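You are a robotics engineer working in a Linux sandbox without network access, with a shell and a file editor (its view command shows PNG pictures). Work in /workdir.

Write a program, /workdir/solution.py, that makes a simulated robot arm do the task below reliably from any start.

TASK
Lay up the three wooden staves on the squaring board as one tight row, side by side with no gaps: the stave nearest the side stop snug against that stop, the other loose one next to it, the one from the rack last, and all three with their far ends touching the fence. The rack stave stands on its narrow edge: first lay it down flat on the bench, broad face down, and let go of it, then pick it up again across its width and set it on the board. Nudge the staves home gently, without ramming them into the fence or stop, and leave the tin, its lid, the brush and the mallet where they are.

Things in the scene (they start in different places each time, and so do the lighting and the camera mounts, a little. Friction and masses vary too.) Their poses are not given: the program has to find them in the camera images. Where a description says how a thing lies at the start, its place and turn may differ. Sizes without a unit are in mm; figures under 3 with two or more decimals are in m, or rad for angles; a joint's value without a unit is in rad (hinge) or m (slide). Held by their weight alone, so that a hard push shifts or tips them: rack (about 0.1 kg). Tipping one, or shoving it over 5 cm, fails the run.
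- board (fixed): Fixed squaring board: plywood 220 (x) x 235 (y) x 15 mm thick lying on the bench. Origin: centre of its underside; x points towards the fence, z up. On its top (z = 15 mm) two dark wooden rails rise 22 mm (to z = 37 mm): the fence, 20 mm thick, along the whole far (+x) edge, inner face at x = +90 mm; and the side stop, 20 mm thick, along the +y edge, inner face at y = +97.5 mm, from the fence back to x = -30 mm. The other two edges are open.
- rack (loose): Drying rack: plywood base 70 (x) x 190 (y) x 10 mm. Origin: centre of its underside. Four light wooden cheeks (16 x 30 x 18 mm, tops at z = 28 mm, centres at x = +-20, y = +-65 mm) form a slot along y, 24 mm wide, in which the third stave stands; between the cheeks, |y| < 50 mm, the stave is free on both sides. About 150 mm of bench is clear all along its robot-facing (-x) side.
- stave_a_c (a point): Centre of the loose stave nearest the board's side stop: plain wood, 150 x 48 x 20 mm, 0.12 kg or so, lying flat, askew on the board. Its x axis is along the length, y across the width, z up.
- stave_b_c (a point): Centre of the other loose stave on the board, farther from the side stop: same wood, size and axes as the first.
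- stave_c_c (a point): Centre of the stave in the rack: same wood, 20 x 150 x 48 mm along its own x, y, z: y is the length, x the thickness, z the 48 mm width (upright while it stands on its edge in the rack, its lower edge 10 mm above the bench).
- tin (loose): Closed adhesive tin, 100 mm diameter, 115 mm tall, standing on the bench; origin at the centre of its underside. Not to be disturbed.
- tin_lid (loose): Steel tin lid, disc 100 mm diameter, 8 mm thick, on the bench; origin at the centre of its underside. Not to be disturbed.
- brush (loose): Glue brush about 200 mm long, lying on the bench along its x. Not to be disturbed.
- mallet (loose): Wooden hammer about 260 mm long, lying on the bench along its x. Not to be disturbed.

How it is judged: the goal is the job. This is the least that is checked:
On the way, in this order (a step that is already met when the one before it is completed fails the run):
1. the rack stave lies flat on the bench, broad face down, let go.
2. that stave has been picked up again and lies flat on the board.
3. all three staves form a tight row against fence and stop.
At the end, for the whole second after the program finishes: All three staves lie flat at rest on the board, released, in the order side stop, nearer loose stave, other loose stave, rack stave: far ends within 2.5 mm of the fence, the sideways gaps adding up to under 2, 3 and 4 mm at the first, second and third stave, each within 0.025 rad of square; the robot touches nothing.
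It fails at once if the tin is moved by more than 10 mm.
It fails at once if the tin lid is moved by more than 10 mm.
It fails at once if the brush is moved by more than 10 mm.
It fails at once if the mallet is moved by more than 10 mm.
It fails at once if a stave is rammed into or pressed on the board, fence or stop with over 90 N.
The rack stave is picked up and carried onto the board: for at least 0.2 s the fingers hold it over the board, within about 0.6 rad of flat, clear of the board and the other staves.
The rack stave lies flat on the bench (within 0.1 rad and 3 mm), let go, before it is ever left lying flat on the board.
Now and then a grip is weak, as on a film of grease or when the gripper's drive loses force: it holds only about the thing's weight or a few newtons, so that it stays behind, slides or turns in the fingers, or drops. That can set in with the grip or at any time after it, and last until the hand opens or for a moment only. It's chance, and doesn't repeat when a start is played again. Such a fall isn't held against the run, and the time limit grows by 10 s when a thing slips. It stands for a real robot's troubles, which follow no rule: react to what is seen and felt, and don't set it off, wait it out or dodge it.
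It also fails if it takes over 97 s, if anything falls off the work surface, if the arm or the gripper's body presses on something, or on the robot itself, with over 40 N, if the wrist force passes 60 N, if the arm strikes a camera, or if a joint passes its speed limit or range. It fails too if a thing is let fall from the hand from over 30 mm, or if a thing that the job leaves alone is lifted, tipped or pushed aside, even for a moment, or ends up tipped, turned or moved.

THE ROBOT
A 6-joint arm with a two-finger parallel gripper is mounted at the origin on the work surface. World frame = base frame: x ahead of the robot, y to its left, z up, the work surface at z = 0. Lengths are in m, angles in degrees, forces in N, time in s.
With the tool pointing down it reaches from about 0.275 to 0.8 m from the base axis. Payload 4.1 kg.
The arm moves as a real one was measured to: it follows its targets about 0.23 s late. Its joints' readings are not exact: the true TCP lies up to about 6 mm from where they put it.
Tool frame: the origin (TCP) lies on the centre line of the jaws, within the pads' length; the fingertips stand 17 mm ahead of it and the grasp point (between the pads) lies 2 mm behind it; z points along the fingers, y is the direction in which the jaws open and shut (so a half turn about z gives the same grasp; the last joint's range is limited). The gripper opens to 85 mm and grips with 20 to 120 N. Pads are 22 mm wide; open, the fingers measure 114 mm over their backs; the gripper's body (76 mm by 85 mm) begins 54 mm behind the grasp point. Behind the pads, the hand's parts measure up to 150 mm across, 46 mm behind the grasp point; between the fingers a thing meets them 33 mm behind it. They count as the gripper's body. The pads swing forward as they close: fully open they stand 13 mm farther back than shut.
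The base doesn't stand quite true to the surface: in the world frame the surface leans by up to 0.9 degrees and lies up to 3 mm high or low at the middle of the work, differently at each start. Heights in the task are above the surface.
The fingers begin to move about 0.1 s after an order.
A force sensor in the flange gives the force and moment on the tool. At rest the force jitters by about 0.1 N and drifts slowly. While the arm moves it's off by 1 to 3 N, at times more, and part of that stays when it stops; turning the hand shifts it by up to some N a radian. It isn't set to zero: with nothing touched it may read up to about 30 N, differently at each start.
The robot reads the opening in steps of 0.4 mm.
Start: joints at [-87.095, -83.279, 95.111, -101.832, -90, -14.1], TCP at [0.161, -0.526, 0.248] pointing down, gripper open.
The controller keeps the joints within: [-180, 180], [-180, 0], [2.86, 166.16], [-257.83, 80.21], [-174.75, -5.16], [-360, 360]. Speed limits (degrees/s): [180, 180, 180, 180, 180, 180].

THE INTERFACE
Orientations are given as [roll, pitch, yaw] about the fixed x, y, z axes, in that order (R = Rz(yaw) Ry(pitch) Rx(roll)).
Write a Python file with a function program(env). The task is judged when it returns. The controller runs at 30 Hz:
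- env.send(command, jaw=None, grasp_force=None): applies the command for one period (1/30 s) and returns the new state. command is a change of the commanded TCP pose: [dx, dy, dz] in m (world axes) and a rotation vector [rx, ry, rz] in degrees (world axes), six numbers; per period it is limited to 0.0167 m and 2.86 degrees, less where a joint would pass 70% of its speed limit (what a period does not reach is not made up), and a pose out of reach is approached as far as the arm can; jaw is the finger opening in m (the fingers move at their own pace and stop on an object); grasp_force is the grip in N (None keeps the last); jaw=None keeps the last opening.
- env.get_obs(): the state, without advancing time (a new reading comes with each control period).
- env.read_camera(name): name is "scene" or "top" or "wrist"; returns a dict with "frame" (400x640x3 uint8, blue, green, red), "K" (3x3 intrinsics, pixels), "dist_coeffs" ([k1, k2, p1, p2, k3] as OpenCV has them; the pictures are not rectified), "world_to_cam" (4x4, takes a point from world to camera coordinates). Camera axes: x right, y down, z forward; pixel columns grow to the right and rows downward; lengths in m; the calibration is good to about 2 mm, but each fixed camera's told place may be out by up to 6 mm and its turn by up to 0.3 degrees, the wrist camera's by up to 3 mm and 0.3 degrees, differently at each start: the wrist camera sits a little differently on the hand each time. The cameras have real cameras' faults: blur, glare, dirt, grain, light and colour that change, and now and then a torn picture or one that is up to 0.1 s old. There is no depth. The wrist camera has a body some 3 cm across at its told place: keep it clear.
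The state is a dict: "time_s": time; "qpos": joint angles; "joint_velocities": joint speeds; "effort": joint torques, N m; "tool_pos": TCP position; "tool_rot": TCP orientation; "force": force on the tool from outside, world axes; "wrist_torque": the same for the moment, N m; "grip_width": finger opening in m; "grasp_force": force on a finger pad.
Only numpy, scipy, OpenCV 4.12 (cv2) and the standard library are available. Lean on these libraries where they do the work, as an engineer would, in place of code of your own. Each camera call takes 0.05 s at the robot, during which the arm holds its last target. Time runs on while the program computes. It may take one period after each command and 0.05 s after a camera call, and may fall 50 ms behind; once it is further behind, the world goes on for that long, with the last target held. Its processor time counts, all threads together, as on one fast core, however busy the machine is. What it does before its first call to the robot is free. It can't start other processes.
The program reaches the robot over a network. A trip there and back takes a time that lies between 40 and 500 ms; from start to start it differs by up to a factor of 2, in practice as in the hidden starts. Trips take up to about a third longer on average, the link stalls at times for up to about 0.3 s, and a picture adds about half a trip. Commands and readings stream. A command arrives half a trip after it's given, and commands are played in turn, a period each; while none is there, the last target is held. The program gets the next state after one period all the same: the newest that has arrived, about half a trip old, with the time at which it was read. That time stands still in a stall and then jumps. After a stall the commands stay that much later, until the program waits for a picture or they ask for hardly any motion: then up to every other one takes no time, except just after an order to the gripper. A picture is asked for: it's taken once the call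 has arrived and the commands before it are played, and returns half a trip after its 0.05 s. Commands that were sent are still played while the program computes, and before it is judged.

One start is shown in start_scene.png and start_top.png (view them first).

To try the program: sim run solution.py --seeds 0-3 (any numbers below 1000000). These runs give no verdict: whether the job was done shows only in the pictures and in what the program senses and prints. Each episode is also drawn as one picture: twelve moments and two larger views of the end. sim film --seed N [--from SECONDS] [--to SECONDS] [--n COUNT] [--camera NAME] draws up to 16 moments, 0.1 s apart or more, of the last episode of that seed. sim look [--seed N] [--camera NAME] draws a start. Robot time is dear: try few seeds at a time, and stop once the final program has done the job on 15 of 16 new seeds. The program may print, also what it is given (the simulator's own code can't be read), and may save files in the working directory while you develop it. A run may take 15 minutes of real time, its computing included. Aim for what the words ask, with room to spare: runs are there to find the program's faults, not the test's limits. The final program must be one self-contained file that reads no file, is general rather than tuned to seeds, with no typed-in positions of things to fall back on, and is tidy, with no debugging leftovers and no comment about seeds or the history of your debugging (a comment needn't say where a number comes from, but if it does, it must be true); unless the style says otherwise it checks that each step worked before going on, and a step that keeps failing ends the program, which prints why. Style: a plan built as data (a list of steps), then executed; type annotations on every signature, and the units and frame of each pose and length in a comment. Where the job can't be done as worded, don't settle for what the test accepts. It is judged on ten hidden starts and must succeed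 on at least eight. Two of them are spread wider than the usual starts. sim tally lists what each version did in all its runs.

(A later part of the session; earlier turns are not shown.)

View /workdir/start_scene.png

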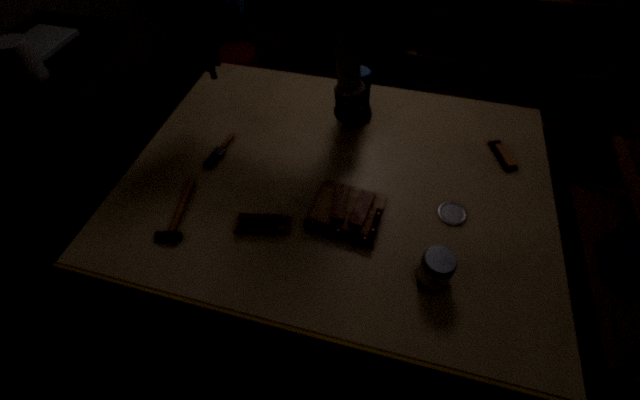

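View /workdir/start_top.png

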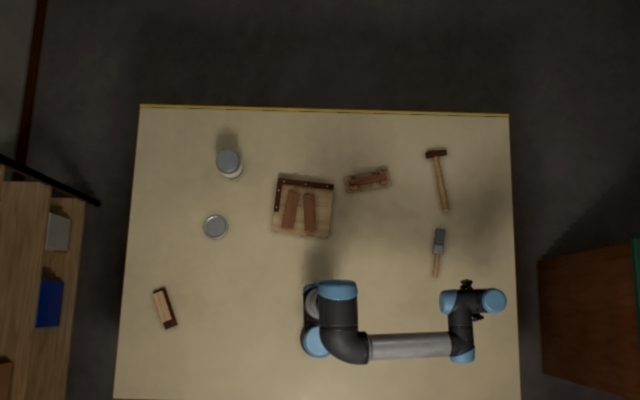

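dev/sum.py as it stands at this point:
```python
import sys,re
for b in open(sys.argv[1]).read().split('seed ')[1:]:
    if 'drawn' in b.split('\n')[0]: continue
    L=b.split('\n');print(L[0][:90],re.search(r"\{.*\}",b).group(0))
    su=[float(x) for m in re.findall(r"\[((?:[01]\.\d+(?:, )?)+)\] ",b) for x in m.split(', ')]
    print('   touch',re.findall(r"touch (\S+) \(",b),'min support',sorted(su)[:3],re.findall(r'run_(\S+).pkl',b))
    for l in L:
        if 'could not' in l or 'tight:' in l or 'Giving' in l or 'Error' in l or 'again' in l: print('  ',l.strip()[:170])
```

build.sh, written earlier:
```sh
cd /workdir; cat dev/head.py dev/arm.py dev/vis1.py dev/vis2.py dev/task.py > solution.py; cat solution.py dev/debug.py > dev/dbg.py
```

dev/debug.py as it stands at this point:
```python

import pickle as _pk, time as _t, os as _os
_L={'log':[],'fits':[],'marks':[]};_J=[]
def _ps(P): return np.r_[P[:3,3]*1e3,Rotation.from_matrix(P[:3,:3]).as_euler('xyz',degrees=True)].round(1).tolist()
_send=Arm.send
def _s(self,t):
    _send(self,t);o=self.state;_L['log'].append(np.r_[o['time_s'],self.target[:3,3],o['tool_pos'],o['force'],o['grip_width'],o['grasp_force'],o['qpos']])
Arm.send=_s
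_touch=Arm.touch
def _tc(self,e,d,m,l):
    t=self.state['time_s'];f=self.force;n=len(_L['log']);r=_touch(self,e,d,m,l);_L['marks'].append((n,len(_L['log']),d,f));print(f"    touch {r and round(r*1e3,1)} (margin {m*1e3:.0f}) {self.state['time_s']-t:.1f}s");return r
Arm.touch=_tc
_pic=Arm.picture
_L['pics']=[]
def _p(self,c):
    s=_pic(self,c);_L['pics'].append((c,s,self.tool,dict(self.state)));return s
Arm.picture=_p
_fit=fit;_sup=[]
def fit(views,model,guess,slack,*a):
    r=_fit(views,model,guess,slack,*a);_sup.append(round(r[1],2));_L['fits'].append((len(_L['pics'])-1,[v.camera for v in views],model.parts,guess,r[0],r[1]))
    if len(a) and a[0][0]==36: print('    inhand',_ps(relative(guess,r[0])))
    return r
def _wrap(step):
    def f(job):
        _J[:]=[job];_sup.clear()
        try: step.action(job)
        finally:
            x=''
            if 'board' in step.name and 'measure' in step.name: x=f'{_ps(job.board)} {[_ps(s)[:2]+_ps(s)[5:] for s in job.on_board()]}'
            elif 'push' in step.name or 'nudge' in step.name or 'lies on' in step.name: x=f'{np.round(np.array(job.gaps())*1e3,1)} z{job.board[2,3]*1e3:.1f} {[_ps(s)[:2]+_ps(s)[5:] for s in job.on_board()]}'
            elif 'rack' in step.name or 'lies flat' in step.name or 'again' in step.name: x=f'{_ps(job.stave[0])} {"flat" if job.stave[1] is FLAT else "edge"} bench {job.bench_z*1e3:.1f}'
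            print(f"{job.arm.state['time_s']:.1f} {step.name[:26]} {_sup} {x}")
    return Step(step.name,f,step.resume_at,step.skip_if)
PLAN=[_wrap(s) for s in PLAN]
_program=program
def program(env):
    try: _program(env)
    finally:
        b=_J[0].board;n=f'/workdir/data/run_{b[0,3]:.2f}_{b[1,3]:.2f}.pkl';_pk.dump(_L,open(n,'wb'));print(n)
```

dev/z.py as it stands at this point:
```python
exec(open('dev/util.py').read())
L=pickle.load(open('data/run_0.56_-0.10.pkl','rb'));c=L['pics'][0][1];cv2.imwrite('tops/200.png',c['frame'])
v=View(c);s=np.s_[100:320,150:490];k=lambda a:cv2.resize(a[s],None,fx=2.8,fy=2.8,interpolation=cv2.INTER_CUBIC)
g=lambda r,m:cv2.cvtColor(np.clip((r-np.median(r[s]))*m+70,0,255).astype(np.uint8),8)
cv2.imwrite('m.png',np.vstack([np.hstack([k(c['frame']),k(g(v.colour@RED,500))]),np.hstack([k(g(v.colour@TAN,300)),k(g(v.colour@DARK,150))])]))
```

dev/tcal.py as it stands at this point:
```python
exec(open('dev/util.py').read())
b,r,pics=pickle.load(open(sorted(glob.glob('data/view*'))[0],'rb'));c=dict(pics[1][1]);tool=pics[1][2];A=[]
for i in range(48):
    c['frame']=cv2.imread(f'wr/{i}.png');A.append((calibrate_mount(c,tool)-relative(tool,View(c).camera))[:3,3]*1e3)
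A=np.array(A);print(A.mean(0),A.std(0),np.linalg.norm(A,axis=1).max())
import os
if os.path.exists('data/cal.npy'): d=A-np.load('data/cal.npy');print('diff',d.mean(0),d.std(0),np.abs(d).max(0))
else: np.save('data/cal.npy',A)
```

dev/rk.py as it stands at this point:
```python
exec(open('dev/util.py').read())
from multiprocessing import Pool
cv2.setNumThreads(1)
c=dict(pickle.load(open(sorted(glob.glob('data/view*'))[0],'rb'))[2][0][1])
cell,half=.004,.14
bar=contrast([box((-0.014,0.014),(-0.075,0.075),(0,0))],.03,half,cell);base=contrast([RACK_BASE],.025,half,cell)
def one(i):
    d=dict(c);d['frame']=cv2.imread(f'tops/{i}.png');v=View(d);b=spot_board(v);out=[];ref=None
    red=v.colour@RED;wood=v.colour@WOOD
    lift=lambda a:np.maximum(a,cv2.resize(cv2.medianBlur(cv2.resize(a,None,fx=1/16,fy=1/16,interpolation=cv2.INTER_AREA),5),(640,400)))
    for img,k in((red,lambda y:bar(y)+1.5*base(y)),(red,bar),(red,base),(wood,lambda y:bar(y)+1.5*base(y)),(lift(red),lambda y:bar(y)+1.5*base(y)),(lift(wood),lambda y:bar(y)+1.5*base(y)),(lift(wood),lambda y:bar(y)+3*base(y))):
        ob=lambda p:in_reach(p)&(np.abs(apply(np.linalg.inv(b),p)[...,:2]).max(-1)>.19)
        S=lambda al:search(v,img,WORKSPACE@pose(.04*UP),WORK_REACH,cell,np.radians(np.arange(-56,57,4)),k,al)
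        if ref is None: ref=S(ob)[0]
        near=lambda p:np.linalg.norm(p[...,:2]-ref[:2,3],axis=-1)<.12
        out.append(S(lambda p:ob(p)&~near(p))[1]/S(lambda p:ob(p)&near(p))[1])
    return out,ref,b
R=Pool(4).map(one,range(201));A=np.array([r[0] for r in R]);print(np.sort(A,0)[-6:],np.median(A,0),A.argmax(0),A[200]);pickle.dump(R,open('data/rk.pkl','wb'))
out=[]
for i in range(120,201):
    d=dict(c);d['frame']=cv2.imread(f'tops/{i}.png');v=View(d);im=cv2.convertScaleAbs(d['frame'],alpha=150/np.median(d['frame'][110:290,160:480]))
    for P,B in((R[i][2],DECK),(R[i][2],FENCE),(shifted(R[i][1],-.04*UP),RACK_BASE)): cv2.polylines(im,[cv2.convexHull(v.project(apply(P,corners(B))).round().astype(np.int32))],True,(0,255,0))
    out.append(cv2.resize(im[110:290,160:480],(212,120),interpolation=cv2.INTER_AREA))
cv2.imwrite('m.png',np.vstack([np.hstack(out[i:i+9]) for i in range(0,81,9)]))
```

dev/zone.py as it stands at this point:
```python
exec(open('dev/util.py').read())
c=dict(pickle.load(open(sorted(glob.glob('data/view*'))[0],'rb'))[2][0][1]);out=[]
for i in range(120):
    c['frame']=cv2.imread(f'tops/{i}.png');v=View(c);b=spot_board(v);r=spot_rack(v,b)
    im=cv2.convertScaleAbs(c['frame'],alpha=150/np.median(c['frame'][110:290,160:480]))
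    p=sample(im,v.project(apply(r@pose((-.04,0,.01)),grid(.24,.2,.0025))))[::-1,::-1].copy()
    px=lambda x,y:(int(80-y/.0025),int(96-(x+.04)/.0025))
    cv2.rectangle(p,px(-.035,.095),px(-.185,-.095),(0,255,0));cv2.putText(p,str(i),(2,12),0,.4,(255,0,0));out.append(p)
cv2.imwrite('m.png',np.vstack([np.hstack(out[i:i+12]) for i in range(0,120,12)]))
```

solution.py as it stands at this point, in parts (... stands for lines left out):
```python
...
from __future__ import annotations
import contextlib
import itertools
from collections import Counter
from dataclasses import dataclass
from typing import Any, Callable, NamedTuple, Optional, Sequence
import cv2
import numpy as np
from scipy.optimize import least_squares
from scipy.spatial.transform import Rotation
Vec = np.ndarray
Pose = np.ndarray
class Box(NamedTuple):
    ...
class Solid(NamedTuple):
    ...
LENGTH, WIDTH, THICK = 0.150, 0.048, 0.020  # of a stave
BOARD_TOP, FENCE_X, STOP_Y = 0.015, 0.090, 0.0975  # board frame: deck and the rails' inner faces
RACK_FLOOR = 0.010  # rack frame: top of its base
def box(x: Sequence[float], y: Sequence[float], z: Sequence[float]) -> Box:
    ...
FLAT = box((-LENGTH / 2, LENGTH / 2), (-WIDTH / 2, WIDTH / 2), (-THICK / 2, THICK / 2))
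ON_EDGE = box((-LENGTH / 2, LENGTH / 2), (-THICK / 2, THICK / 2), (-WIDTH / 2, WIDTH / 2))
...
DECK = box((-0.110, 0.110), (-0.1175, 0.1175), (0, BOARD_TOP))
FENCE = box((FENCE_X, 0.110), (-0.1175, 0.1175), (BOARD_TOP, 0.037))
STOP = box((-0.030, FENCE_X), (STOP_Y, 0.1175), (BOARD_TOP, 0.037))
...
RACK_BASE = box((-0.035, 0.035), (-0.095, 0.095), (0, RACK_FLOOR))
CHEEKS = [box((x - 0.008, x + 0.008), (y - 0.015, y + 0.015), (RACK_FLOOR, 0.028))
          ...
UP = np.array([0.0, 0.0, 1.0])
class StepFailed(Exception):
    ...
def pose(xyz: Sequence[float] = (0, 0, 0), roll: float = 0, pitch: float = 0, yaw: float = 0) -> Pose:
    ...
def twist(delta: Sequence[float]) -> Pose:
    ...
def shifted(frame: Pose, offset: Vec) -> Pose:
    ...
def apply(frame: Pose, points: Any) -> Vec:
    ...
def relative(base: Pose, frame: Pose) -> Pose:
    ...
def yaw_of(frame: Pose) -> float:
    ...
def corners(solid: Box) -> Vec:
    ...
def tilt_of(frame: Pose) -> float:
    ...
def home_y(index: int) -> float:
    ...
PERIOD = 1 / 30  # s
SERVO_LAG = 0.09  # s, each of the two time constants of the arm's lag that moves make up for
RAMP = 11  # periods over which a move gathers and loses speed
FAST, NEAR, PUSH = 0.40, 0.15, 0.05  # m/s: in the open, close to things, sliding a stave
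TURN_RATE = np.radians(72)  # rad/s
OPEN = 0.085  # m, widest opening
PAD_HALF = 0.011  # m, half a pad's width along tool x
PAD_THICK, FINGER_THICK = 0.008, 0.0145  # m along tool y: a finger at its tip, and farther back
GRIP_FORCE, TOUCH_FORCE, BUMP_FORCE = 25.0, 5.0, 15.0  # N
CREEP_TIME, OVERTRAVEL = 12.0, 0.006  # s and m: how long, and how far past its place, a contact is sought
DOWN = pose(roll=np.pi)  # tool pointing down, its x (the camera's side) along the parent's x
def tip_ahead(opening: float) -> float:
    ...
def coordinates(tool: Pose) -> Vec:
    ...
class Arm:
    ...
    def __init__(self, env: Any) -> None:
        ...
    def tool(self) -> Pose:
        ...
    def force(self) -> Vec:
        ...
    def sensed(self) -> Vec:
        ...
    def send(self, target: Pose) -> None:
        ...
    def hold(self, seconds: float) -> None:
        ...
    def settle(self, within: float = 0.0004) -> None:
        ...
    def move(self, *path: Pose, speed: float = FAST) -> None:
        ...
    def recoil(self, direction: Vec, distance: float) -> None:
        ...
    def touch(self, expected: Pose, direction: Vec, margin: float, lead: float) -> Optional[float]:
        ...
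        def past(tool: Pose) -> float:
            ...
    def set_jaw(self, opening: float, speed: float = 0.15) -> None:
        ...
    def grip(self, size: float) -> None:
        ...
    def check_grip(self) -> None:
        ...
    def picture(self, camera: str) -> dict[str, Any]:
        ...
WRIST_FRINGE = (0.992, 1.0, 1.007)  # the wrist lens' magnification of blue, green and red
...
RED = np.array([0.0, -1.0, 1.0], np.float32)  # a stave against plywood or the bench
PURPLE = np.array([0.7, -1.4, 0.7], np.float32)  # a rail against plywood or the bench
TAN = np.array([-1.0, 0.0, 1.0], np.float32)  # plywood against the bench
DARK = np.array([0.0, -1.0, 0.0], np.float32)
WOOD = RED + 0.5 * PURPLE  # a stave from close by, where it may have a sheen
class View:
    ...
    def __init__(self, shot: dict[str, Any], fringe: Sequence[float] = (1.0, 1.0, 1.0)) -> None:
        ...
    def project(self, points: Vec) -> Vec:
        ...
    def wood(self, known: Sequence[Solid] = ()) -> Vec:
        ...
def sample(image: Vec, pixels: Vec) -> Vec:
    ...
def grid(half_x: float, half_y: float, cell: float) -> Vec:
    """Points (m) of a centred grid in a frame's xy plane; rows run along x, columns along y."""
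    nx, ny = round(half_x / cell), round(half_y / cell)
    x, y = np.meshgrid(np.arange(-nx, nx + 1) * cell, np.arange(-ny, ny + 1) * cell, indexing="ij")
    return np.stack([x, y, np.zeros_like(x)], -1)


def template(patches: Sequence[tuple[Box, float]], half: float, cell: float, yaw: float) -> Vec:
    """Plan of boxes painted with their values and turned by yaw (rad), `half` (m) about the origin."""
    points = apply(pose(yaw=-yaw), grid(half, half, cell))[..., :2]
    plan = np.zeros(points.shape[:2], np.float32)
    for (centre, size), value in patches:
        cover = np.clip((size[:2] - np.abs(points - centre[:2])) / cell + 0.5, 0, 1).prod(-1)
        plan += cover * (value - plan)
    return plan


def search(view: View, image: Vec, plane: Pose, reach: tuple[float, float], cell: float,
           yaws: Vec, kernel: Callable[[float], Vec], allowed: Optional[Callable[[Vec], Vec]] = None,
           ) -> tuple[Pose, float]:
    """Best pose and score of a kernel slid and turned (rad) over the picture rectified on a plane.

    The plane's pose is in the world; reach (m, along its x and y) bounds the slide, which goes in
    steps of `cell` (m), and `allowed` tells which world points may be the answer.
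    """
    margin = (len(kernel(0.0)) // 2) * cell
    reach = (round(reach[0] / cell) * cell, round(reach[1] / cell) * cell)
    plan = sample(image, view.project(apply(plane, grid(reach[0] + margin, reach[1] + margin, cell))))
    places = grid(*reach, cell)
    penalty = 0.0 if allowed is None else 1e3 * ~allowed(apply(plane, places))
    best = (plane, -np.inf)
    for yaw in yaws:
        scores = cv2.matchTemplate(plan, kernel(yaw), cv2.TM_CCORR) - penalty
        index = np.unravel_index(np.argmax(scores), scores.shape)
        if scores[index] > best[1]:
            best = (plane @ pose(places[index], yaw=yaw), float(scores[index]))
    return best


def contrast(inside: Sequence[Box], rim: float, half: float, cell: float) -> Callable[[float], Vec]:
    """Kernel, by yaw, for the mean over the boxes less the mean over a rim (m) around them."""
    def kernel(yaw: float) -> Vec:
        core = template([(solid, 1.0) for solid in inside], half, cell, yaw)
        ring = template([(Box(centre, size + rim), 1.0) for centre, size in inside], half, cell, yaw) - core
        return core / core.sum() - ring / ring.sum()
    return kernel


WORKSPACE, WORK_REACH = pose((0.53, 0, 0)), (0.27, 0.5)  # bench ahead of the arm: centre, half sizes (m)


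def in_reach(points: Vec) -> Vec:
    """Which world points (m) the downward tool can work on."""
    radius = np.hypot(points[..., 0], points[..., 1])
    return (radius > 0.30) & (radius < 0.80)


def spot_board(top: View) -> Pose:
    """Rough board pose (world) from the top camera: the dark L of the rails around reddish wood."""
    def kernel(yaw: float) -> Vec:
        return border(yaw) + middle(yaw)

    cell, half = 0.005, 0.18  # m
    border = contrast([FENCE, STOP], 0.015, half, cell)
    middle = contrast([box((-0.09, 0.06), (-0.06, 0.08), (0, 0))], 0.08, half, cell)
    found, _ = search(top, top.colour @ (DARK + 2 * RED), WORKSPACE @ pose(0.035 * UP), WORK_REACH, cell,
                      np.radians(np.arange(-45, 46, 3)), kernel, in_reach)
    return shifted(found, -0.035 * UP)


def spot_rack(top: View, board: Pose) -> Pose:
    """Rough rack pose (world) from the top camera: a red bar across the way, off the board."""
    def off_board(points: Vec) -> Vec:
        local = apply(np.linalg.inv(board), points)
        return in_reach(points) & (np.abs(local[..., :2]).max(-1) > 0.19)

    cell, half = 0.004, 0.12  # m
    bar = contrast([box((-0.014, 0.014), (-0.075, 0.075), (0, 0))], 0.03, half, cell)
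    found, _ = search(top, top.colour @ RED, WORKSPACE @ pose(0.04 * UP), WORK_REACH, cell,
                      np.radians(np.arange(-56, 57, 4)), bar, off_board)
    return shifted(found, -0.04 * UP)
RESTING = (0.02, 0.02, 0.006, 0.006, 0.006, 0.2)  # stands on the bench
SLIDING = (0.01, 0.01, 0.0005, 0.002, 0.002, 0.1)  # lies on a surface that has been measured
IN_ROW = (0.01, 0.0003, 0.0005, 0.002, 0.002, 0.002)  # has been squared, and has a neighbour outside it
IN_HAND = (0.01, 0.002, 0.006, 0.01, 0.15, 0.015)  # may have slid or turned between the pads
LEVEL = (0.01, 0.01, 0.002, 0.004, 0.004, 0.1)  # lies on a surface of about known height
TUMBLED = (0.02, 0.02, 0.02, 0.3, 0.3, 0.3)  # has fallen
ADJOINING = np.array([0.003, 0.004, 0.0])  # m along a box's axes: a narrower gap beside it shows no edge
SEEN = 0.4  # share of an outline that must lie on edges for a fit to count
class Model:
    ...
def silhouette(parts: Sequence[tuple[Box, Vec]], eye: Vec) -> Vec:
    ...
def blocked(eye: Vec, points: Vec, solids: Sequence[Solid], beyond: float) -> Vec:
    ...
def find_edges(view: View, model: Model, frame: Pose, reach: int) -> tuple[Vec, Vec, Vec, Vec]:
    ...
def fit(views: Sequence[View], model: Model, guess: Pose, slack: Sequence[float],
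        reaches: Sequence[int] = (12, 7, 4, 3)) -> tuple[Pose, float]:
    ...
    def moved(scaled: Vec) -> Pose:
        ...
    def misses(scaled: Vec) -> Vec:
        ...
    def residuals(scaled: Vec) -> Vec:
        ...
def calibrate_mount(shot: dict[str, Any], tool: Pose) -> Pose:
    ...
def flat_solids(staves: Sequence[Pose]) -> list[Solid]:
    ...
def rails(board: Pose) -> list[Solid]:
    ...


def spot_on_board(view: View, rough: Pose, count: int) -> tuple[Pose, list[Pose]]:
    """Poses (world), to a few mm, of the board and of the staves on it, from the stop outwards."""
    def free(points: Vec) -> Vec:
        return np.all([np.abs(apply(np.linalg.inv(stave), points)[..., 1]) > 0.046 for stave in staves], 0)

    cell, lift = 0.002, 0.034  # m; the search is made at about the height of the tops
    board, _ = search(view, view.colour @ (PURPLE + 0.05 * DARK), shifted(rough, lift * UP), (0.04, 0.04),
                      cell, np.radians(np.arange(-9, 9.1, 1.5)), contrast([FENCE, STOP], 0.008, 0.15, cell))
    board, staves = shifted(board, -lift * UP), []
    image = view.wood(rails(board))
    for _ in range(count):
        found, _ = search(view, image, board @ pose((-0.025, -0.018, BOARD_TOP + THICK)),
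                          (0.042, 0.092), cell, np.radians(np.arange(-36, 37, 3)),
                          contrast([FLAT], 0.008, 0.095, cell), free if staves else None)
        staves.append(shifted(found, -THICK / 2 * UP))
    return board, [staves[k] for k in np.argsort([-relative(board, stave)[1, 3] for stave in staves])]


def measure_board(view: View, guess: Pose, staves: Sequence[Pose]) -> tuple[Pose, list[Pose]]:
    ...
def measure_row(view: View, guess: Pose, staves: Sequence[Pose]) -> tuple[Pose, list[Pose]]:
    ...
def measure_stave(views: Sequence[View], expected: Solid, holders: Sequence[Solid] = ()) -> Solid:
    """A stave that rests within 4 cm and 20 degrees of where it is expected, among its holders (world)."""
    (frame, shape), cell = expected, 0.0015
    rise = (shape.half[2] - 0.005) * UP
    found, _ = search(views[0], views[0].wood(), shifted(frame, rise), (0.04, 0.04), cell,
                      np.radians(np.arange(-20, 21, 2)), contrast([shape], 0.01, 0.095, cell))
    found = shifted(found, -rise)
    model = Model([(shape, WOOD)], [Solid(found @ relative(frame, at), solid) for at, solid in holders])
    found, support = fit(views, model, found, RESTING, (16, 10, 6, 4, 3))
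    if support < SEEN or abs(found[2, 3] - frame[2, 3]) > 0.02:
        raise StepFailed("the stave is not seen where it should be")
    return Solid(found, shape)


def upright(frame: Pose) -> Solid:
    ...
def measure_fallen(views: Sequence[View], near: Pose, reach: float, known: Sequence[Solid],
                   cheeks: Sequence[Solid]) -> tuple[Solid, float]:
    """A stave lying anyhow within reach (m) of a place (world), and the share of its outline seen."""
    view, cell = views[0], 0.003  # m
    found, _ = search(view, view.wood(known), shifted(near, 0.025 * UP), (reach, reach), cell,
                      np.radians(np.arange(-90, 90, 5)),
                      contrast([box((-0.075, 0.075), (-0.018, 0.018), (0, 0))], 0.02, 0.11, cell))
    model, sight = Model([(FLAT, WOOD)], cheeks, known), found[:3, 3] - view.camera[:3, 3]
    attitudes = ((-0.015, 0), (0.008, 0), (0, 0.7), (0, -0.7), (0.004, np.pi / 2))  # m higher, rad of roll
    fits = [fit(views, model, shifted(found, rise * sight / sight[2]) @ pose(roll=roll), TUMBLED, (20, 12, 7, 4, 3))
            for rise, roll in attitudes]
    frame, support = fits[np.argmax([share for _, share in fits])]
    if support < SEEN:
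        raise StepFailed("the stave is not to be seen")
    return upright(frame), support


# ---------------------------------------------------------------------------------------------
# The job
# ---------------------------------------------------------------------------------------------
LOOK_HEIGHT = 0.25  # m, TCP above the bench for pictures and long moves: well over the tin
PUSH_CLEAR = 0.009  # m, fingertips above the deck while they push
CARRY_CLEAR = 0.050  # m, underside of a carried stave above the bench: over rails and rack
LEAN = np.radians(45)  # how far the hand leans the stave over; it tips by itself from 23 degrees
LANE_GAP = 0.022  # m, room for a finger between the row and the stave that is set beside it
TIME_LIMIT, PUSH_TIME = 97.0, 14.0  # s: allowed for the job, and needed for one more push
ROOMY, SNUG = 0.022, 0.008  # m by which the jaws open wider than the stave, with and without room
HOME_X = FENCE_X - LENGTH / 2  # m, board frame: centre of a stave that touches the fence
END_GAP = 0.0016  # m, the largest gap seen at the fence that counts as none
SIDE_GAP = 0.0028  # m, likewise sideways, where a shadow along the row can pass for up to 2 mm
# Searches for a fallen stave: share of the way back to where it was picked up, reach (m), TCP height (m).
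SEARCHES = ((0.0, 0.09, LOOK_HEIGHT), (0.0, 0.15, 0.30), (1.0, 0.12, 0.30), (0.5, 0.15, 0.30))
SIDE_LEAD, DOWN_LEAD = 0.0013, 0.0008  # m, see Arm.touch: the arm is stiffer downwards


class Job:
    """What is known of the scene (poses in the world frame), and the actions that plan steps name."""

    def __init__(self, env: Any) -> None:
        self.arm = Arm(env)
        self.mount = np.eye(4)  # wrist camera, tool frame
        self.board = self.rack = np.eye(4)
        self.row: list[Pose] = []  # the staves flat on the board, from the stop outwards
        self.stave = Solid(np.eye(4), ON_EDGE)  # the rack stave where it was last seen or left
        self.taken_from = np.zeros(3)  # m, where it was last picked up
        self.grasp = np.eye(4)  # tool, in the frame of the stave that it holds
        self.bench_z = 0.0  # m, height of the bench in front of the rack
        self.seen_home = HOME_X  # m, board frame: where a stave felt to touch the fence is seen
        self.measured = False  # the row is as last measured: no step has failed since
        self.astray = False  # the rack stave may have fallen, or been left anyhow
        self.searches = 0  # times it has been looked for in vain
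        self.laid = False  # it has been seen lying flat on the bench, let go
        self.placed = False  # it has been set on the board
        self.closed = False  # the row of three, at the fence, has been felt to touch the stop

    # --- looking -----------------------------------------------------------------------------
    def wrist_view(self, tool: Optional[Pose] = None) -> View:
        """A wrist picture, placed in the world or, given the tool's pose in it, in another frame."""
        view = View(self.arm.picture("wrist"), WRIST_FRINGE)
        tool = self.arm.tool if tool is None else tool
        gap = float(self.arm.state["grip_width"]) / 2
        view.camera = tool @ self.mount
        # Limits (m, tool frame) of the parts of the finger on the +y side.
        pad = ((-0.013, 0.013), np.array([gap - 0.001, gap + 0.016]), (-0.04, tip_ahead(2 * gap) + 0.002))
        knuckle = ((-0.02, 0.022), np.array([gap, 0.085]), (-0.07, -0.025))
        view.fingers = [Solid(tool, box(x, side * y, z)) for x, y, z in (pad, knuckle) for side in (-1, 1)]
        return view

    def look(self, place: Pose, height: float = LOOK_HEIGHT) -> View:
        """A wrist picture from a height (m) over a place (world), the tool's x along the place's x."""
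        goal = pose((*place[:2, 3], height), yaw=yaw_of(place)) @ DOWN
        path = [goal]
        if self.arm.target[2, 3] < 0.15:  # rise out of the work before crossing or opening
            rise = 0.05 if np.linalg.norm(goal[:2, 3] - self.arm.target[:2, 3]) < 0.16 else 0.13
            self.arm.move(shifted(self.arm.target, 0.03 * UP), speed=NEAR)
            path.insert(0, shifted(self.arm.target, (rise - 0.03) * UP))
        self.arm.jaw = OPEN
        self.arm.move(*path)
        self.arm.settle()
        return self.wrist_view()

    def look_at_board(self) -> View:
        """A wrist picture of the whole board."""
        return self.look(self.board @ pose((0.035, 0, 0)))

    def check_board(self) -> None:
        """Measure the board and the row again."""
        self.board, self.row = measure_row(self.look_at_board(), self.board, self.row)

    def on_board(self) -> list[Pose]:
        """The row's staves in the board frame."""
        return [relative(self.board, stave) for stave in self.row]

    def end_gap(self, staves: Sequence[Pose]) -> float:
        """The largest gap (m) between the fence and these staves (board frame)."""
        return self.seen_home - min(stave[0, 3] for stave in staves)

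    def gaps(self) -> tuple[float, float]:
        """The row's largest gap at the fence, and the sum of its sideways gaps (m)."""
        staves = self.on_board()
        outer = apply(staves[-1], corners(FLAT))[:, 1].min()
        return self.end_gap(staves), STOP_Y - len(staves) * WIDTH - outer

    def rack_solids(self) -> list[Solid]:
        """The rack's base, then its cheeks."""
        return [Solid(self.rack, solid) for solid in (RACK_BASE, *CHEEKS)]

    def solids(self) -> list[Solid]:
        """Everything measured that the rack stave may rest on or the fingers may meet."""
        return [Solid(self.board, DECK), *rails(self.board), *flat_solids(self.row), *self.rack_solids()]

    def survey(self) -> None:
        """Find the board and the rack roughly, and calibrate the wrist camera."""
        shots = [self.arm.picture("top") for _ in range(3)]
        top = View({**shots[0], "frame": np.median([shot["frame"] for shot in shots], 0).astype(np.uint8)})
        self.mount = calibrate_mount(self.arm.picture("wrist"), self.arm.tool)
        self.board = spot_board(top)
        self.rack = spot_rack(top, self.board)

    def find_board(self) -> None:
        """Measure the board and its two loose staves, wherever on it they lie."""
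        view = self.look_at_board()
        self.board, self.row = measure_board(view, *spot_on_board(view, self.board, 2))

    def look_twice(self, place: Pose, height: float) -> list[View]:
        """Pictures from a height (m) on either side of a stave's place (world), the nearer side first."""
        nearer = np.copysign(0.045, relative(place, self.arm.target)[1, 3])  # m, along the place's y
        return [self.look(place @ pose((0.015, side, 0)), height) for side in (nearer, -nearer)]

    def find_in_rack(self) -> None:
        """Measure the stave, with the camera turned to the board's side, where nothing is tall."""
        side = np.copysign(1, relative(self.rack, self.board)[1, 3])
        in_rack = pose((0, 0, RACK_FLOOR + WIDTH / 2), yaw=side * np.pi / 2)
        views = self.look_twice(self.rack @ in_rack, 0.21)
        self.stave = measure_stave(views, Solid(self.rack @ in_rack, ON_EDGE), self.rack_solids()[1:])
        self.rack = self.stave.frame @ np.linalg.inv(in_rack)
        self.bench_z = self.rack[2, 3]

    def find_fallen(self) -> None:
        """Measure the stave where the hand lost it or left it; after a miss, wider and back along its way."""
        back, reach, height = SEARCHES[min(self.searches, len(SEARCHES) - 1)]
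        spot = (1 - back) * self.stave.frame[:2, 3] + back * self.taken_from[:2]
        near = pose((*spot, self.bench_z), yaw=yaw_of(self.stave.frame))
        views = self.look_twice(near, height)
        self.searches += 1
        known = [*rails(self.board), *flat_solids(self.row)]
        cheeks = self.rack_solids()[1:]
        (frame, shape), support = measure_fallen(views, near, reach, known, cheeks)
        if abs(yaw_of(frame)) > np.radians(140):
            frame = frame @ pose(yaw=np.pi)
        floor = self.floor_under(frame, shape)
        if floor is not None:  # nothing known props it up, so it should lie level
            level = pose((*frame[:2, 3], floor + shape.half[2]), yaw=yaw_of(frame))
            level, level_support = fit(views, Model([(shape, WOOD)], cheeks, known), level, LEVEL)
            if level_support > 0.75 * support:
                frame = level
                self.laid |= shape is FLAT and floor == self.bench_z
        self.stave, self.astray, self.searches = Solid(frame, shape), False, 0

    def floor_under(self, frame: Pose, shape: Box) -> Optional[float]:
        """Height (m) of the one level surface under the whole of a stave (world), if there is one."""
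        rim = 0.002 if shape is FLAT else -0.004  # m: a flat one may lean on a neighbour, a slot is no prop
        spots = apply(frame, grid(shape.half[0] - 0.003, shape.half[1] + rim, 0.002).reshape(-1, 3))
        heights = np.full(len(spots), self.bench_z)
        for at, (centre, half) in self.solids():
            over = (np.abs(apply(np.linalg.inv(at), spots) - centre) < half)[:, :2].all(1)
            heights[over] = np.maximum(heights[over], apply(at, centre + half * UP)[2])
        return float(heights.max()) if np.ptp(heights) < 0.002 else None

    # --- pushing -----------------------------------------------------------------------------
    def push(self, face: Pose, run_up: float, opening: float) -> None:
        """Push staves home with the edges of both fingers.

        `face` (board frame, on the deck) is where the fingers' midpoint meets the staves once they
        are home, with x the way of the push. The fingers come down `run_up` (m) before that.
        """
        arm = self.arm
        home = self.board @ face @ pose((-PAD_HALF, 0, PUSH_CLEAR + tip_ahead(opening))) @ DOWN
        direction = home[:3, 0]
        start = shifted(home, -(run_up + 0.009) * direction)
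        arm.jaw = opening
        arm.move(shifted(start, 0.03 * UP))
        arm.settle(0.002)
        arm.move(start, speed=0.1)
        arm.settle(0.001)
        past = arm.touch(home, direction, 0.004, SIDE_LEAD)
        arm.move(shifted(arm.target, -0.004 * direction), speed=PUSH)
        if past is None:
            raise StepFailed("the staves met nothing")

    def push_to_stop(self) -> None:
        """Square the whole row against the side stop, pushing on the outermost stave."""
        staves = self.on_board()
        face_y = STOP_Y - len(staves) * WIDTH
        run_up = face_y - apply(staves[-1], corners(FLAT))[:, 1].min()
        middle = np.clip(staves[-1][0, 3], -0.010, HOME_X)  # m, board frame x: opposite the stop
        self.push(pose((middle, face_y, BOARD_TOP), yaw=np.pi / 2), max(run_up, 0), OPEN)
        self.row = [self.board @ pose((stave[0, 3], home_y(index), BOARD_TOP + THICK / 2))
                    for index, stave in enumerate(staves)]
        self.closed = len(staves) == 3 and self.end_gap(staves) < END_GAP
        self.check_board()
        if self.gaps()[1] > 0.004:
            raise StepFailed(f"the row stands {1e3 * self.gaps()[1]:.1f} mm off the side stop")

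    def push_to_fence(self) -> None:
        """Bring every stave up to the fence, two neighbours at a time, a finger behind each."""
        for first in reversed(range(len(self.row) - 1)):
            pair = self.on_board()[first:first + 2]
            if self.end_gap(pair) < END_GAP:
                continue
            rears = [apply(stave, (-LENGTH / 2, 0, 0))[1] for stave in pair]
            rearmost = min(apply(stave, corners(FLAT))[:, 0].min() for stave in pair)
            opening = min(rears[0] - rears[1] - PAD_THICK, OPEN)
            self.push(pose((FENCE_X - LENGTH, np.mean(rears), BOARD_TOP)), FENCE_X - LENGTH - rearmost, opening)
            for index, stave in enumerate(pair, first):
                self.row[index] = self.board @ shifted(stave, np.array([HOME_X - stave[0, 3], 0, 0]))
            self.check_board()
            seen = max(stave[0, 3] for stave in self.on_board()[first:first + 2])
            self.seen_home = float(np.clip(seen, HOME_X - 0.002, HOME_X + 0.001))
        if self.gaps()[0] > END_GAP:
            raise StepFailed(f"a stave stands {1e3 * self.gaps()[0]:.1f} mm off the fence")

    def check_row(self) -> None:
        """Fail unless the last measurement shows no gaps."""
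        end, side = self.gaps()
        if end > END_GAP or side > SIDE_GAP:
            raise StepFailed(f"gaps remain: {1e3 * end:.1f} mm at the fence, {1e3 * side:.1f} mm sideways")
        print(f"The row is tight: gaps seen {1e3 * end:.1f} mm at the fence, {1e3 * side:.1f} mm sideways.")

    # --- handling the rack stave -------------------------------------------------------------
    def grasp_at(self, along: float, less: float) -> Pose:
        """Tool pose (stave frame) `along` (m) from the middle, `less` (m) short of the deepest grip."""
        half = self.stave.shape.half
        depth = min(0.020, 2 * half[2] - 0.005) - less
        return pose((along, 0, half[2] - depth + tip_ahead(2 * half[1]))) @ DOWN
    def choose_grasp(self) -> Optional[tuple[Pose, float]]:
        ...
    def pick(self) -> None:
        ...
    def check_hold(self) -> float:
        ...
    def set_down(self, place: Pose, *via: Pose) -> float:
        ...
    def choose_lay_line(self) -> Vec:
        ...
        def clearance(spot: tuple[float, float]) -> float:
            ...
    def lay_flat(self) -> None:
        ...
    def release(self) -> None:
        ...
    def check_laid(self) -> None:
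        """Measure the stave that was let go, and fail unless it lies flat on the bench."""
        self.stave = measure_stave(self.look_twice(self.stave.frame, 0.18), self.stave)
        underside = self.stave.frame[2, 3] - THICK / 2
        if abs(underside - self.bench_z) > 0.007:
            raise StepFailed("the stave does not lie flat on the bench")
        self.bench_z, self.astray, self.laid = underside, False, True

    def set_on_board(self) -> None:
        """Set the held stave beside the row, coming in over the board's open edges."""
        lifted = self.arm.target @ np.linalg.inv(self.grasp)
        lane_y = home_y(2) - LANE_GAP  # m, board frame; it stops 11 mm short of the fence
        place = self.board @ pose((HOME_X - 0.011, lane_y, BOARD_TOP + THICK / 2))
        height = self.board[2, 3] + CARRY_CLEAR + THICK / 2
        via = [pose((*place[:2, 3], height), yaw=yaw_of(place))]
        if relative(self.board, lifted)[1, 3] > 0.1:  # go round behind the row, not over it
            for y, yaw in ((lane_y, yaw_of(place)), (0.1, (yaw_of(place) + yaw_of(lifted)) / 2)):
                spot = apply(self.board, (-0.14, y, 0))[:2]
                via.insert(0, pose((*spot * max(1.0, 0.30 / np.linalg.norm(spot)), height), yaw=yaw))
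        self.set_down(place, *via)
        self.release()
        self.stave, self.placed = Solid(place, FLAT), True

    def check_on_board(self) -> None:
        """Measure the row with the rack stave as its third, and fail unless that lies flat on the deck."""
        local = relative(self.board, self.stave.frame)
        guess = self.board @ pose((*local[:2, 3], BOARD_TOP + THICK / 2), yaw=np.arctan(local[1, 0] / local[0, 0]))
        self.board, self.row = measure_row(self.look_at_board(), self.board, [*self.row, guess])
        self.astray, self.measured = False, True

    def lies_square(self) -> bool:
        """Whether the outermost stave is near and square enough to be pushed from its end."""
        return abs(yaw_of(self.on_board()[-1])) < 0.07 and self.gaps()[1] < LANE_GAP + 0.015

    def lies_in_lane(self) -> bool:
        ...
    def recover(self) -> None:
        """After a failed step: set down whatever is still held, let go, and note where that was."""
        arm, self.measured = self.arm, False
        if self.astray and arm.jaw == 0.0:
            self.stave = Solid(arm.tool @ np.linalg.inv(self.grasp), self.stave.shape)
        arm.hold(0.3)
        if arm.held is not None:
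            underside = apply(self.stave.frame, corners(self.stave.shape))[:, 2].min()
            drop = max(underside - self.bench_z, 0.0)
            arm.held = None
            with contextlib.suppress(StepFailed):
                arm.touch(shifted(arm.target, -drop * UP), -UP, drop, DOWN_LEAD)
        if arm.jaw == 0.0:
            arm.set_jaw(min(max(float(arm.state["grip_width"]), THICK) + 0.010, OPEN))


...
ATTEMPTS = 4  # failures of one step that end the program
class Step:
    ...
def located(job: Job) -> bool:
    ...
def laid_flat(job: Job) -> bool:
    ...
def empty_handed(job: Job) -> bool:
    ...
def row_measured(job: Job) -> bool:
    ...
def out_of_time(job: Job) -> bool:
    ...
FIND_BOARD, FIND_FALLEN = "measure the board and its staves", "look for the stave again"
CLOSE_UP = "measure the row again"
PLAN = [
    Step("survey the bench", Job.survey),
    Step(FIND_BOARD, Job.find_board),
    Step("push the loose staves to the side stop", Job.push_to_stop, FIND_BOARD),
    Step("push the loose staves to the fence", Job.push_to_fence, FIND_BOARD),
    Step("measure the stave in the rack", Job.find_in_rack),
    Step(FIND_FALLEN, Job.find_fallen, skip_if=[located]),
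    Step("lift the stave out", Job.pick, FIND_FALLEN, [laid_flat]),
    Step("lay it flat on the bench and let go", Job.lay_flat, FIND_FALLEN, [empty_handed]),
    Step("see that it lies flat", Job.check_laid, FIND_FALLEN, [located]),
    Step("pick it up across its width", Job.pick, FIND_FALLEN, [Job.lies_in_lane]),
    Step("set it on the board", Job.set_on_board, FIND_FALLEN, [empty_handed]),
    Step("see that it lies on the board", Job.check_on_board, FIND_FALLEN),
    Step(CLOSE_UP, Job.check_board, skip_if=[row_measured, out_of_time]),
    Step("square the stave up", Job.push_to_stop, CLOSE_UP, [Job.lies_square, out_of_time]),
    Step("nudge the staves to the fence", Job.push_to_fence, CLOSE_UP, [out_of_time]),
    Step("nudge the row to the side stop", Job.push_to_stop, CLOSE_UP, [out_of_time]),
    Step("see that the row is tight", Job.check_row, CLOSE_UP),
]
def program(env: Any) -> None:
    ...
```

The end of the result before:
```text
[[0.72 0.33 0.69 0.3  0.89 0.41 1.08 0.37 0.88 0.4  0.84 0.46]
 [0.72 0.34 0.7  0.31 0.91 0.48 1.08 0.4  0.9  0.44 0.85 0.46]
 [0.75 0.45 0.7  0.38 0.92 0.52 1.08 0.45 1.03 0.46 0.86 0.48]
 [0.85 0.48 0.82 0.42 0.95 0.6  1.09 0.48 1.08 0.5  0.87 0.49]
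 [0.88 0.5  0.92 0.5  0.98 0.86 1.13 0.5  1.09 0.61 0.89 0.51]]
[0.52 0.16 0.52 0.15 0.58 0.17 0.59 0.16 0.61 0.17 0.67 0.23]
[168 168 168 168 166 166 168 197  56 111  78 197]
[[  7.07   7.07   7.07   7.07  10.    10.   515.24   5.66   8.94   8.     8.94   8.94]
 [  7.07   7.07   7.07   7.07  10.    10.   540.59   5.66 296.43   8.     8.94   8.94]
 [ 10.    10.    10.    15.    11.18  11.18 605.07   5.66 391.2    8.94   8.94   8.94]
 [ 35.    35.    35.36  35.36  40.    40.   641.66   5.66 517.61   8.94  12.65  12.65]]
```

```bash
cd /workdir; python3 - <<'E'
exec(open('dev/ed.py').read())
between(V1,"def template(","WORKSPACE, WORK_REACH",'''def template(patches: Sequence[tuple[Box, float]], half: float, cell: float, yaw: float) -> Vec:
    """Plan of boxes painted with their values and turned by yaw (rad), `half` (m) about the origin."""
    points = apply(pose(yaw=-yaw), grid(half, half, cell))[..., :2]
    plan = np.zeros(points.shape[:2], np.float32)
    for (centre, size), value in patches:
        cover = np.clip((size[:2] - np.abs(points - centre[:2])) / cell + 0.5, 0, 1).prod(-1)
        plan += cover * (value - plan)
    return plan


class Pattern(NamedTuple):
    """Something to look for in a plan view."""
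    half: float  # m, half size of the square it takes up
    cell: float  # m per pixel of the plan
    score: Callable[[Vec, float], Vec]  # of each place in a plan, with the pattern turned by a yaw (rad)


def contrast(inside: Sequence[Box], rim: float, half: float, cell: float) -> Pattern:
    """Scores the mean over the boxes less the mean over a rim (m) around them."""
    def score(plan: Vec, yaw: float) -> Vec:
        core = template([(part, 1.0) for part in inside], half, cell, yaw)
        ring = template([(Box(centre, size + rim), 1.0) for centre, size in inside], half, cell, yaw) - core
        return cv2.matchTemplate(plan, core / core.sum() - ring / ring.sum(), cv2.TM_CCORR)
    return Pattern(half, cell, score)


def likeness(patches: Sequence[tuple[Box, float]], half: float, cell: float) -> Pattern:
    """Scores mainly by shape and a little by contrast, so that a thing under glare still wins."""
    def score(plan: Vec, yaw: float) -> Vec:
        painted = template(patches, half, cell, yaw)
        shape = np.maximum(cv2.matchTemplate(plan, painted, cv2.TM_CCOEFF_NORMED), 0)
        return shape ** 2 * np.sqrt(np.abs(cv2.matchTemplate(plan, painted, cv2.TM_CCOEFF)))
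    return Pattern(half, cell, score)


def search(view: View, image: Vec, pattern: Pattern, plane: Pose, reach: tuple[float, float], yaws: Vec,
           allowed: Optional[Callable[[Vec], Vec]] = None) -> Pose:
    """Best pose (world) of a pattern slid and turned (rad) over the picture rectified on a plane.

    The plane's pose is in the world; reach (m, along its x and y) bounds the slide, and `allowed`
    tells which world points may be the answer.
    """
    cell = pattern.cell
    margin, reach_x, reach_y = (round(length / cell) * cell for length in (pattern.half, *reach))
    plan = sample(image, view.project(apply(plane, grid(reach_x + margin, reach_y + margin, cell))))
    places = grid(reach_x, reach_y, cell)
    scores = np.array([pattern.score(plan, yaw) for yaw in yaws])
    if allowed is not None:
        scores[:, ~allowed(apply(plane, places))] = -np.inf
    turn, row, column = np.unravel_index(scores.argmax(), scores.shape)
    return plane @ pose(places[row, column], yaw=yaws[turn])


def turns(limit: float, step: float) -> Vec:
    """Angles (rad) from -limit to +limit in steps, both given in degrees."""
    return np.radians(np.arange(-limit, limit + step / 2, step))


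''')
s=open(V1).read();a=s.index("def spot_board")
s=s[:a]+'''def spot_board(top: View) -> Pose:
    """Rough board pose (world) from the top camera: the dark L of the rails around reddish wood."""
    staves, rise = box((-0.09, 0.06), (-0.06, 0.08), (0, 0)), 0.035 * UP  # m, board frame: where they lie
    pattern = likeness([(DECK, 0.25), (staves, 0.55), (FENCE, 1.0), (STOP, 1.0)], 0.15, 0.005)
    return shifted(search(top, top.colour @ (DARK + 4 * RED), pattern, shifted(WORKSPACE, rise), WORK_REACH,
                          turns(45, 3), in_reach), -rise)


def spot_rack(top: View, board: Pose) -> Pose:
    """Rough rack pose (world) from the top camera: a red bar on a plywood base, off the board."""
    def off_board(points: Vec) -> Vec:
        return in_reach(points) & (np.linalg.norm(points[..., :2] - board[:2, 3], axis=-1) > 0.19)

    stave, rise = box((-0.012, 0.012), (-0.075, 0.075), (0, 0)), 0.04 * UP  # m, rack frame
    pattern = likeness([(RACK_BASE, 0.4), (stave, 1.0)], 0.11, 0.004)
    return shifted(search(top, top.colour @ RED, pattern, shifted(WORKSPACE, rise), WORK_REACH,
                          turns(56, 4), off_board), -rise)

'''
open(V1,'w').write(s)
between(V,"    cell, lift = 0.002","    return board, [staves[k]",'''    rise = 0.034 * UP  # m: the search is made at about the height of the tops
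    board = shifted(search(view, view.colour @ (PURPLE + 0.05 * DARK), contrast([FENCE, STOP], 0.008, 0.15, 0.002),
                           shifted(rough, rise), (0.05, 0.05), turns(12, 1.5)), -rise)
    image, staves = view.wood(rails(board)), []
    for _ in range(count):
        found = search(view, image, contrast([FLAT], 0.008, 0.095, 0.002),
                       board @ pose((-0.025, -0.018, BOARD_TOP + THICK)), (0.042, 0.092), turns(36, 3),
                       free if staves else None)
        staves.append(shifted(found, -THICK / 2 * UP))
''')
between(V,"    (frame, shape), cell = expected","    model = Model([(shape",'''    frame, shape = expected
    rise = (shape.half[2] - 0.005) * UP  # m: the search is made just below its top
    found = shifted(search(views[0], views[0].wood(), contrast([shape], 0.01, 0.095, 0.0015),
                           shifted(frame, rise), (0.04, 0.04), turns(20, 2)), -rise)
''')
between(V,"    view, cell = views[0], 0.003","    model, sight",'''    view, either_side = views[0], box((-0.075, 0.075), (-0.018, 0.018), (0, 0))  # m, between flat and on edge
    found = search(view, view.wood(known), contrast([either_side], 0.02, 0.11, 0.003),
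                   shifted(near, 0.025 * UP), (reach, reach), turns(90, 5))
''')
between(T,"END_GAP = 0.0016","# Searches for",'''# A stave is home when the push is felt to stop where the picture said it would. The next picture
# only has to agree roughly, for a shadow along a stave can pass for wood.
SHADOW = 0.009  # m, the largest gap seen that a felt contact overrules
END_GAP = 0.0016  # m, how far a stave may be seen to have drawn back from the fence since it was felt there
''')
between(T,"    def end_gap(","    def rack_solids",'''    def end_gaps(self) -> Vec:
        """How far (m) each stave of the row is seen to stand back from its home at the fence."""
        return self.seen_home[:len(self.row)] - [stave[0, 3] for stave in self.on_board()]

    def side_gap(self) -> float:
        """The sum (m) of the sideways gaps seen in the row."""
        return STOP_Y - len(self.row) * WIDTH - apply(self.on_board()[-1], corners(FLAT))[:, 1].min()

    def squared_row(self) -> list[Pose]:
        """The row (world) as it lies when pressed against the stop, each stave as far forward as now."""
        return [self.board @ pose((stave[0, 3], home_y(index), BOARD_TOP + THICK / 2))
                for index, stave in enumerate(self.on_board())]

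''')
between(T,"    def push_to_stop","    # --- handling",'''    def push_to_stop(self) -> None:
        """Square the whole row against the side stop, pushing on the outermost stave."""
        middle = np.clip(self.on_board()[-1][0, 3], -0.010, HOME_X)  # m, board frame x: opposite the stop
        face = pose((middle, STOP_Y - len(self.row) * WIDTH, BOARD_TOP), yaw=np.pi / 2)
        self.push(face, max(self.side_gap(), 0), OPEN)
        self.row = self.squared_row()
        self.closed = len(self.row) == 3 and self.end_gaps().max() < END_GAP
        self.check_board()
        if self.side_gap() > SHADOW:
            raise StepFailed(f"the row stands {1e3 * self.side_gap():.1f} mm off the side stop")

    def push_to_fence(self) -> None:
        """Bring every stave up to the fence, two neighbours at a time, a finger behind each."""
        for first in reversed(range(len(self.row) - 1)):
            two = slice(first, first + 2)
            if self.end_gaps()[two].max() < END_GAP:
                continue
            pair = self.on_board()[two]
            rears = [apply(stave, (-LENGTH / 2, 0, 0))[1] for stave in pair]  # m, board frame y
            rearmost = min(apply(stave, corners(FLAT))[:, 0].min() for stave in pair)  # m, board frame x
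            opening = min(rears[0] - rears[1] - PAD_THICK, OPEN)
            self.push(pose((FENCE_X - LENGTH, np.mean(rears), BOARD_TOP)), FENCE_X - LENGTH - rearmost, opening)
            self.row[two] = [self.board @ pose((HOME_X - stave[0, 3], 0, 0)) @ stave for stave in pair]
            self.check_board()
            seen = [stave[0, 3] for stave in self.on_board()[two]]
            if HOME_X - min(seen) > SHADOW:
                raise StepFailed(f"a stave stands {1e3 * (HOME_X - min(seen)):.1f} mm off the fence")
            self.seen_home[two] = seen

    def check_row(self) -> None:
        """Fail if the last picture shows the row open, or a stave drawn back from the fence."""
        end, side = max(HOME_X - stave[0, 3] for stave in self.on_board()), self.side_gap()
        gaps = f"gaps seen: {1e3 * end:.1f} mm at the fence, {1e3 * side:.1f} mm sideways"
        if self.end_gaps().max() > END_GAP or side > SHADOW:
            raise StepFailed(gaps)
        print(f"The row was felt home against fence and stop; {gaps}.")

''')
rep(T,("self.seen_home = HOME_X  # m, board frame: where a stave felt to touch the fence is seen","self.seen_home = np.full(3, HOME_X)  # m, board frame x: each stave as seen when felt at the fence"),
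("self.gaps()[1] < LANE_GAP","self.side_gap() < LANE_GAP"),
("[*self.row, guess])","[*self.squared_row(), guess])"),
('''        if past is None:
            raise StepFailed("the staves met nothing")''','''        if past is None:
            raise StepFailed("the staves met nothing")
        if past < -0.0045:
            raise StepFailed("the staves stopped short")'''),
("direction, 0.004, SIDE_LEAD","direction, 0.005, SIDE_LEAD"),
('''        """A wrist picture of the whole board."""
        return self.look(self.board @ pose((0.035, 0, 0)))''','''        """A wrist picture of the whole board; from a little aside after a failure, to shift any glare."""
        return self.look(self.board @ pose((0.035, (0, 0.02, -0.02)[self.setbacks % 3], 0)))'''),
("        self.searches = 0  #","        self.setbacks = 0  # steps that have failed\n        self.searches = 0  #"),
("        arm, self.measured = self.arm, False\n","        arm, self.measured = self.arm, False\n        self.setbacks += 1\n"),
("self.look_twice(self.rack @ in_rack, 0.21)","self.look_twice(self.rack @ in_rack, 0.21 + 0.02 * (self.setbacks % 3))"),
)
between(T,"        self.stave = measure_stave(self.look_twice(self.stave.frame, 0.18)","    def set_on_board",'''        frame, _ = measure_stave(self.look_twice(self.stave.frame, 0.18), self.stave)
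        above = frame[2, 3] - THICK / 2 - self.bench_z  # m, its underside as seen, over the bench as felt
        if not -0.012 < above < 0.007:
            raise StepFailed("the stave does not lie flat on the bench")
        self.stave = Solid(shifted(frame, max(-above, 0) * UP), FLAT)  # the higher is safer for the fingertips
        self.bench_z, self.astray, self.laid = self.bench_z + max(above, 0), False, True

''')
rep('dev/debug.py',("np.array(job.gaps())","np.r_[job.end_gaps(),job.side_gap()]"))
rep('dev/sum.py',("'tight:'","'felt home'"))
E
sh dev/build.sh; python3 -m pyflakes solution.py; awk 'length>120' solution.py; cat > dev/t.py <<'E'
exec(open('dev/util.py').read())
c=dict(pickle.load(open(sorted(glob.glob('data/view*'))[0],'rb'))[2][0][1]);R0=pickle.load(open('data/rk.pkl','rb'))
for i in range(201):
    c['frame']=cv2.imread(f'tops/{i}.png');v=View(c);b=spot_board(v);r=spot_rack(v,b);eb=ps(relative(R0[i][2],b));er=ps(relative(R0[i][1],r))
    if max(np.abs(eb[:2]+er[:2]))>14 or abs(eb[5])>6.5 or abs(er[5])>8.5: print(i,ps(b),eb,ps(r),er)
E
python3 dev/t.py; rm data/run*; sim run dev/dbg.py --seeds 1005,1007,123,150 > log5.txt; python3 dev/sum.py log5.txt; grep -A24 "^seed 1005:" log5.txt | cut -c1-160
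```

```text
122 [495.0, 235.0, 0.0, 0.0, 0.0, -6.0] [282.8, 431.3, 0.0, 0.0, 0.0, -51.0] [582.0, -280.0, 0.0, 0.0, 0.0, -4.0] [-326.4, -360.1, -40.0, 0.0, 0.0, -60.0]
123 [440.0, -170.0, 0.0, 0.0, 0.0, -6.0] [-182.2, -251.4, 0.0, 0.0, 0.0, -27.0] [502.0, 132.0, 0.0, 0.0, 0.0, -32.0] [-299.1, 533.2, -40.0, 0.0, 0.0, 20.0]
153 [575.0, 295.0, 0.0, 0.0, 0.0, 9.0] [-1.3, 35.3, 0.0, 0.0, 0.0, 3.0] [454.0, -52.0, 0.0, 0.0, 0.0, -4.0] [-4.0, -0.3, -40.0, 0.0, 0.0, 0.0]
170 [480.0, -175.0, 0.0, 0.0, 0.0, 9.0] [-3.1, -14.7, 0.0, 0.0, 0.0, -3.0] [598.0, 268.0, 0.0, 0.0, 0.0, -12.0] [0.0, 0.0, -40.0, 0.0, 0.0, -0.0]
1005: ran (68.15 s, 1.43 s of it while the program computed) {'wrist_N': 13.1, 'joint_speed': 0.61}
   touch ['-0.1', '-0.8', '0.6', '-0.0', '-1.0', '-0.4'] min support [0.64, 0.7, 0.7] ['0.49_0.31']
   The row was felt home against fence and stop; gaps seen: 0.2 mm at the fence, 3.6 mm sideways.
1007: ran (70.98 s, 1.39 s of it while the program computed) {'wrist_N': 16.76, 'joint_speed': 0.58}
   touch ['0.9', '-0.1', '1.6', '-2.2', '-0.3', '0.6'] min support [0.71, 0.84, 0.86] ['0.56_-0.10']
   The row was felt home against fence and stop; gaps seen: -0.2 mm at the fence, 1.0 mm sideways.
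123: ran (79.67 s, 2.02 s of it while the program computed) {'wrist_N': 18.89, 'joint_speed': 0.55}
   touch ['1.0', '0.1', '1.4', '-0.1', '-0.5', '0.9'] min support [0.23, 0.29, 0.35] ['0.45_-0.19']
   28.7 s: could not lift the stave out: the stave slipped out of the fingers.
   32.2 look for the stave again [0.47, 0.23, 0.29, 0.35, 0.57, 0.73] [515.2, 114.7, 41.5, -0.0, 0.0, -120.1] edge bench 8.1
   The row was felt home against fence and stop; gaps seen: 0.4 mm at the fence, 0.8 mm sideways.
150: ran (74.06 s, 1.37 s of it while the program computed) {'wrist_N': 14.28, 'joint_speed': 0.6}
   touch ['0.8', '-1.0', '1.1', '-1.5', '-0.8', '0.6'] min support [0.83, 0.85, 0.85] ['0.58_0.28']
   The row was felt home against fence and stop; gaps seen: -0.0 mm at the fence, 0.1 mm sideways.
seed 1005: ran (68.15 s, 1.43 s of it while the program computed)
  peaks (forces smoothed over 0.04 s; joint_speed as a share of its limit): {'wrist_N': 13.1, 'joint_speed': 0.61}
  printed:
    0.5 survey the bench [1.0] 
    3.9 measure the board and its  [0.74, 0.7, 0.73] [491.9, 309.2, 4.9, -0.0, -0.2, 3.6] [[-16.1, 56.9, 2.9], [-15.0, -43.6, -14.7]]
        touch -0.1 (margin 5) 4.3s
    14.1 push the loose staves to t [0.85, 1.0, 0.64] [30.9 37.3  6.1] z3.8 [[-15.9, 73.5, 0.0], [-22.3, 22.8, -2.6]]
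        touch -0.8 (margin 5) 3.3s
    21.7 push the loose staves to t [0.91, 1.0, 0.93] [0. 0. 6.] z4.3 [[14.6, 73.5, 0.0], [15.0, 19.8, -0.2]]
    24.7 measure the stave in the r [0.7] [555.0, -92.4, 34.5, -0.0, -0.0, 91.2] edge bench 0.5
    28.1 lift the stave out [] 
        inhand [-0.6, -0.3, -0.3, 0.0, 0.9, 0.1]
        touch 0.6 (margin 7) 4.5s
    36.3 lay it flat on the bench a [0.97] 
    39.3 see that it lies flat [0.98] [445.6, -95.7, 9.8, 0.0, -0.1, 90.9] flat bench -0.2
    42.8 pick it up across its widt [] 
        inhand [0.3, -0.3, 0.1, 0.0, 0.0, 0.1]
        touch -0.0 (margin 7) 4.0s
    49.2 set it on the board [1.0] 
    51.1 see that it lies on the bo [0.82, 1.0, 0.95, 0.87] [-0.2 -0.1 10.4 23. ] z4.1 [[14.8, 73.5, 0.0], [15.1, 25.3, -0.0], [4.6, -45.2, -0.2]]
        touch -1.0 (margin 5) 2.6s
    58.0 nudge the staves to the fe [0.89, 1.0, 0.98, 0.99] [-0.1  0.   0.  23. ] z4.3 [[14.7, 73.5, 0.0], [15.2, 25.2, -0.0], [15.6, -45.3, -0.1]]
        touch -0.4 (margin 5) 2.9s
    66.7 nudge the row to the side  [0.88, 1.0, 1.0, 0.76] [-0.2  0.   0.1  3.6] z4.2 [[14.8, 73.5, 0.0], [15.2, 25.5, 0.0], [15.5, -25.2, -0.7]]
    The row was felt home against fence and stop; gaps seen: 0.2 mm at the fence, 3.6 mm sideways.
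```

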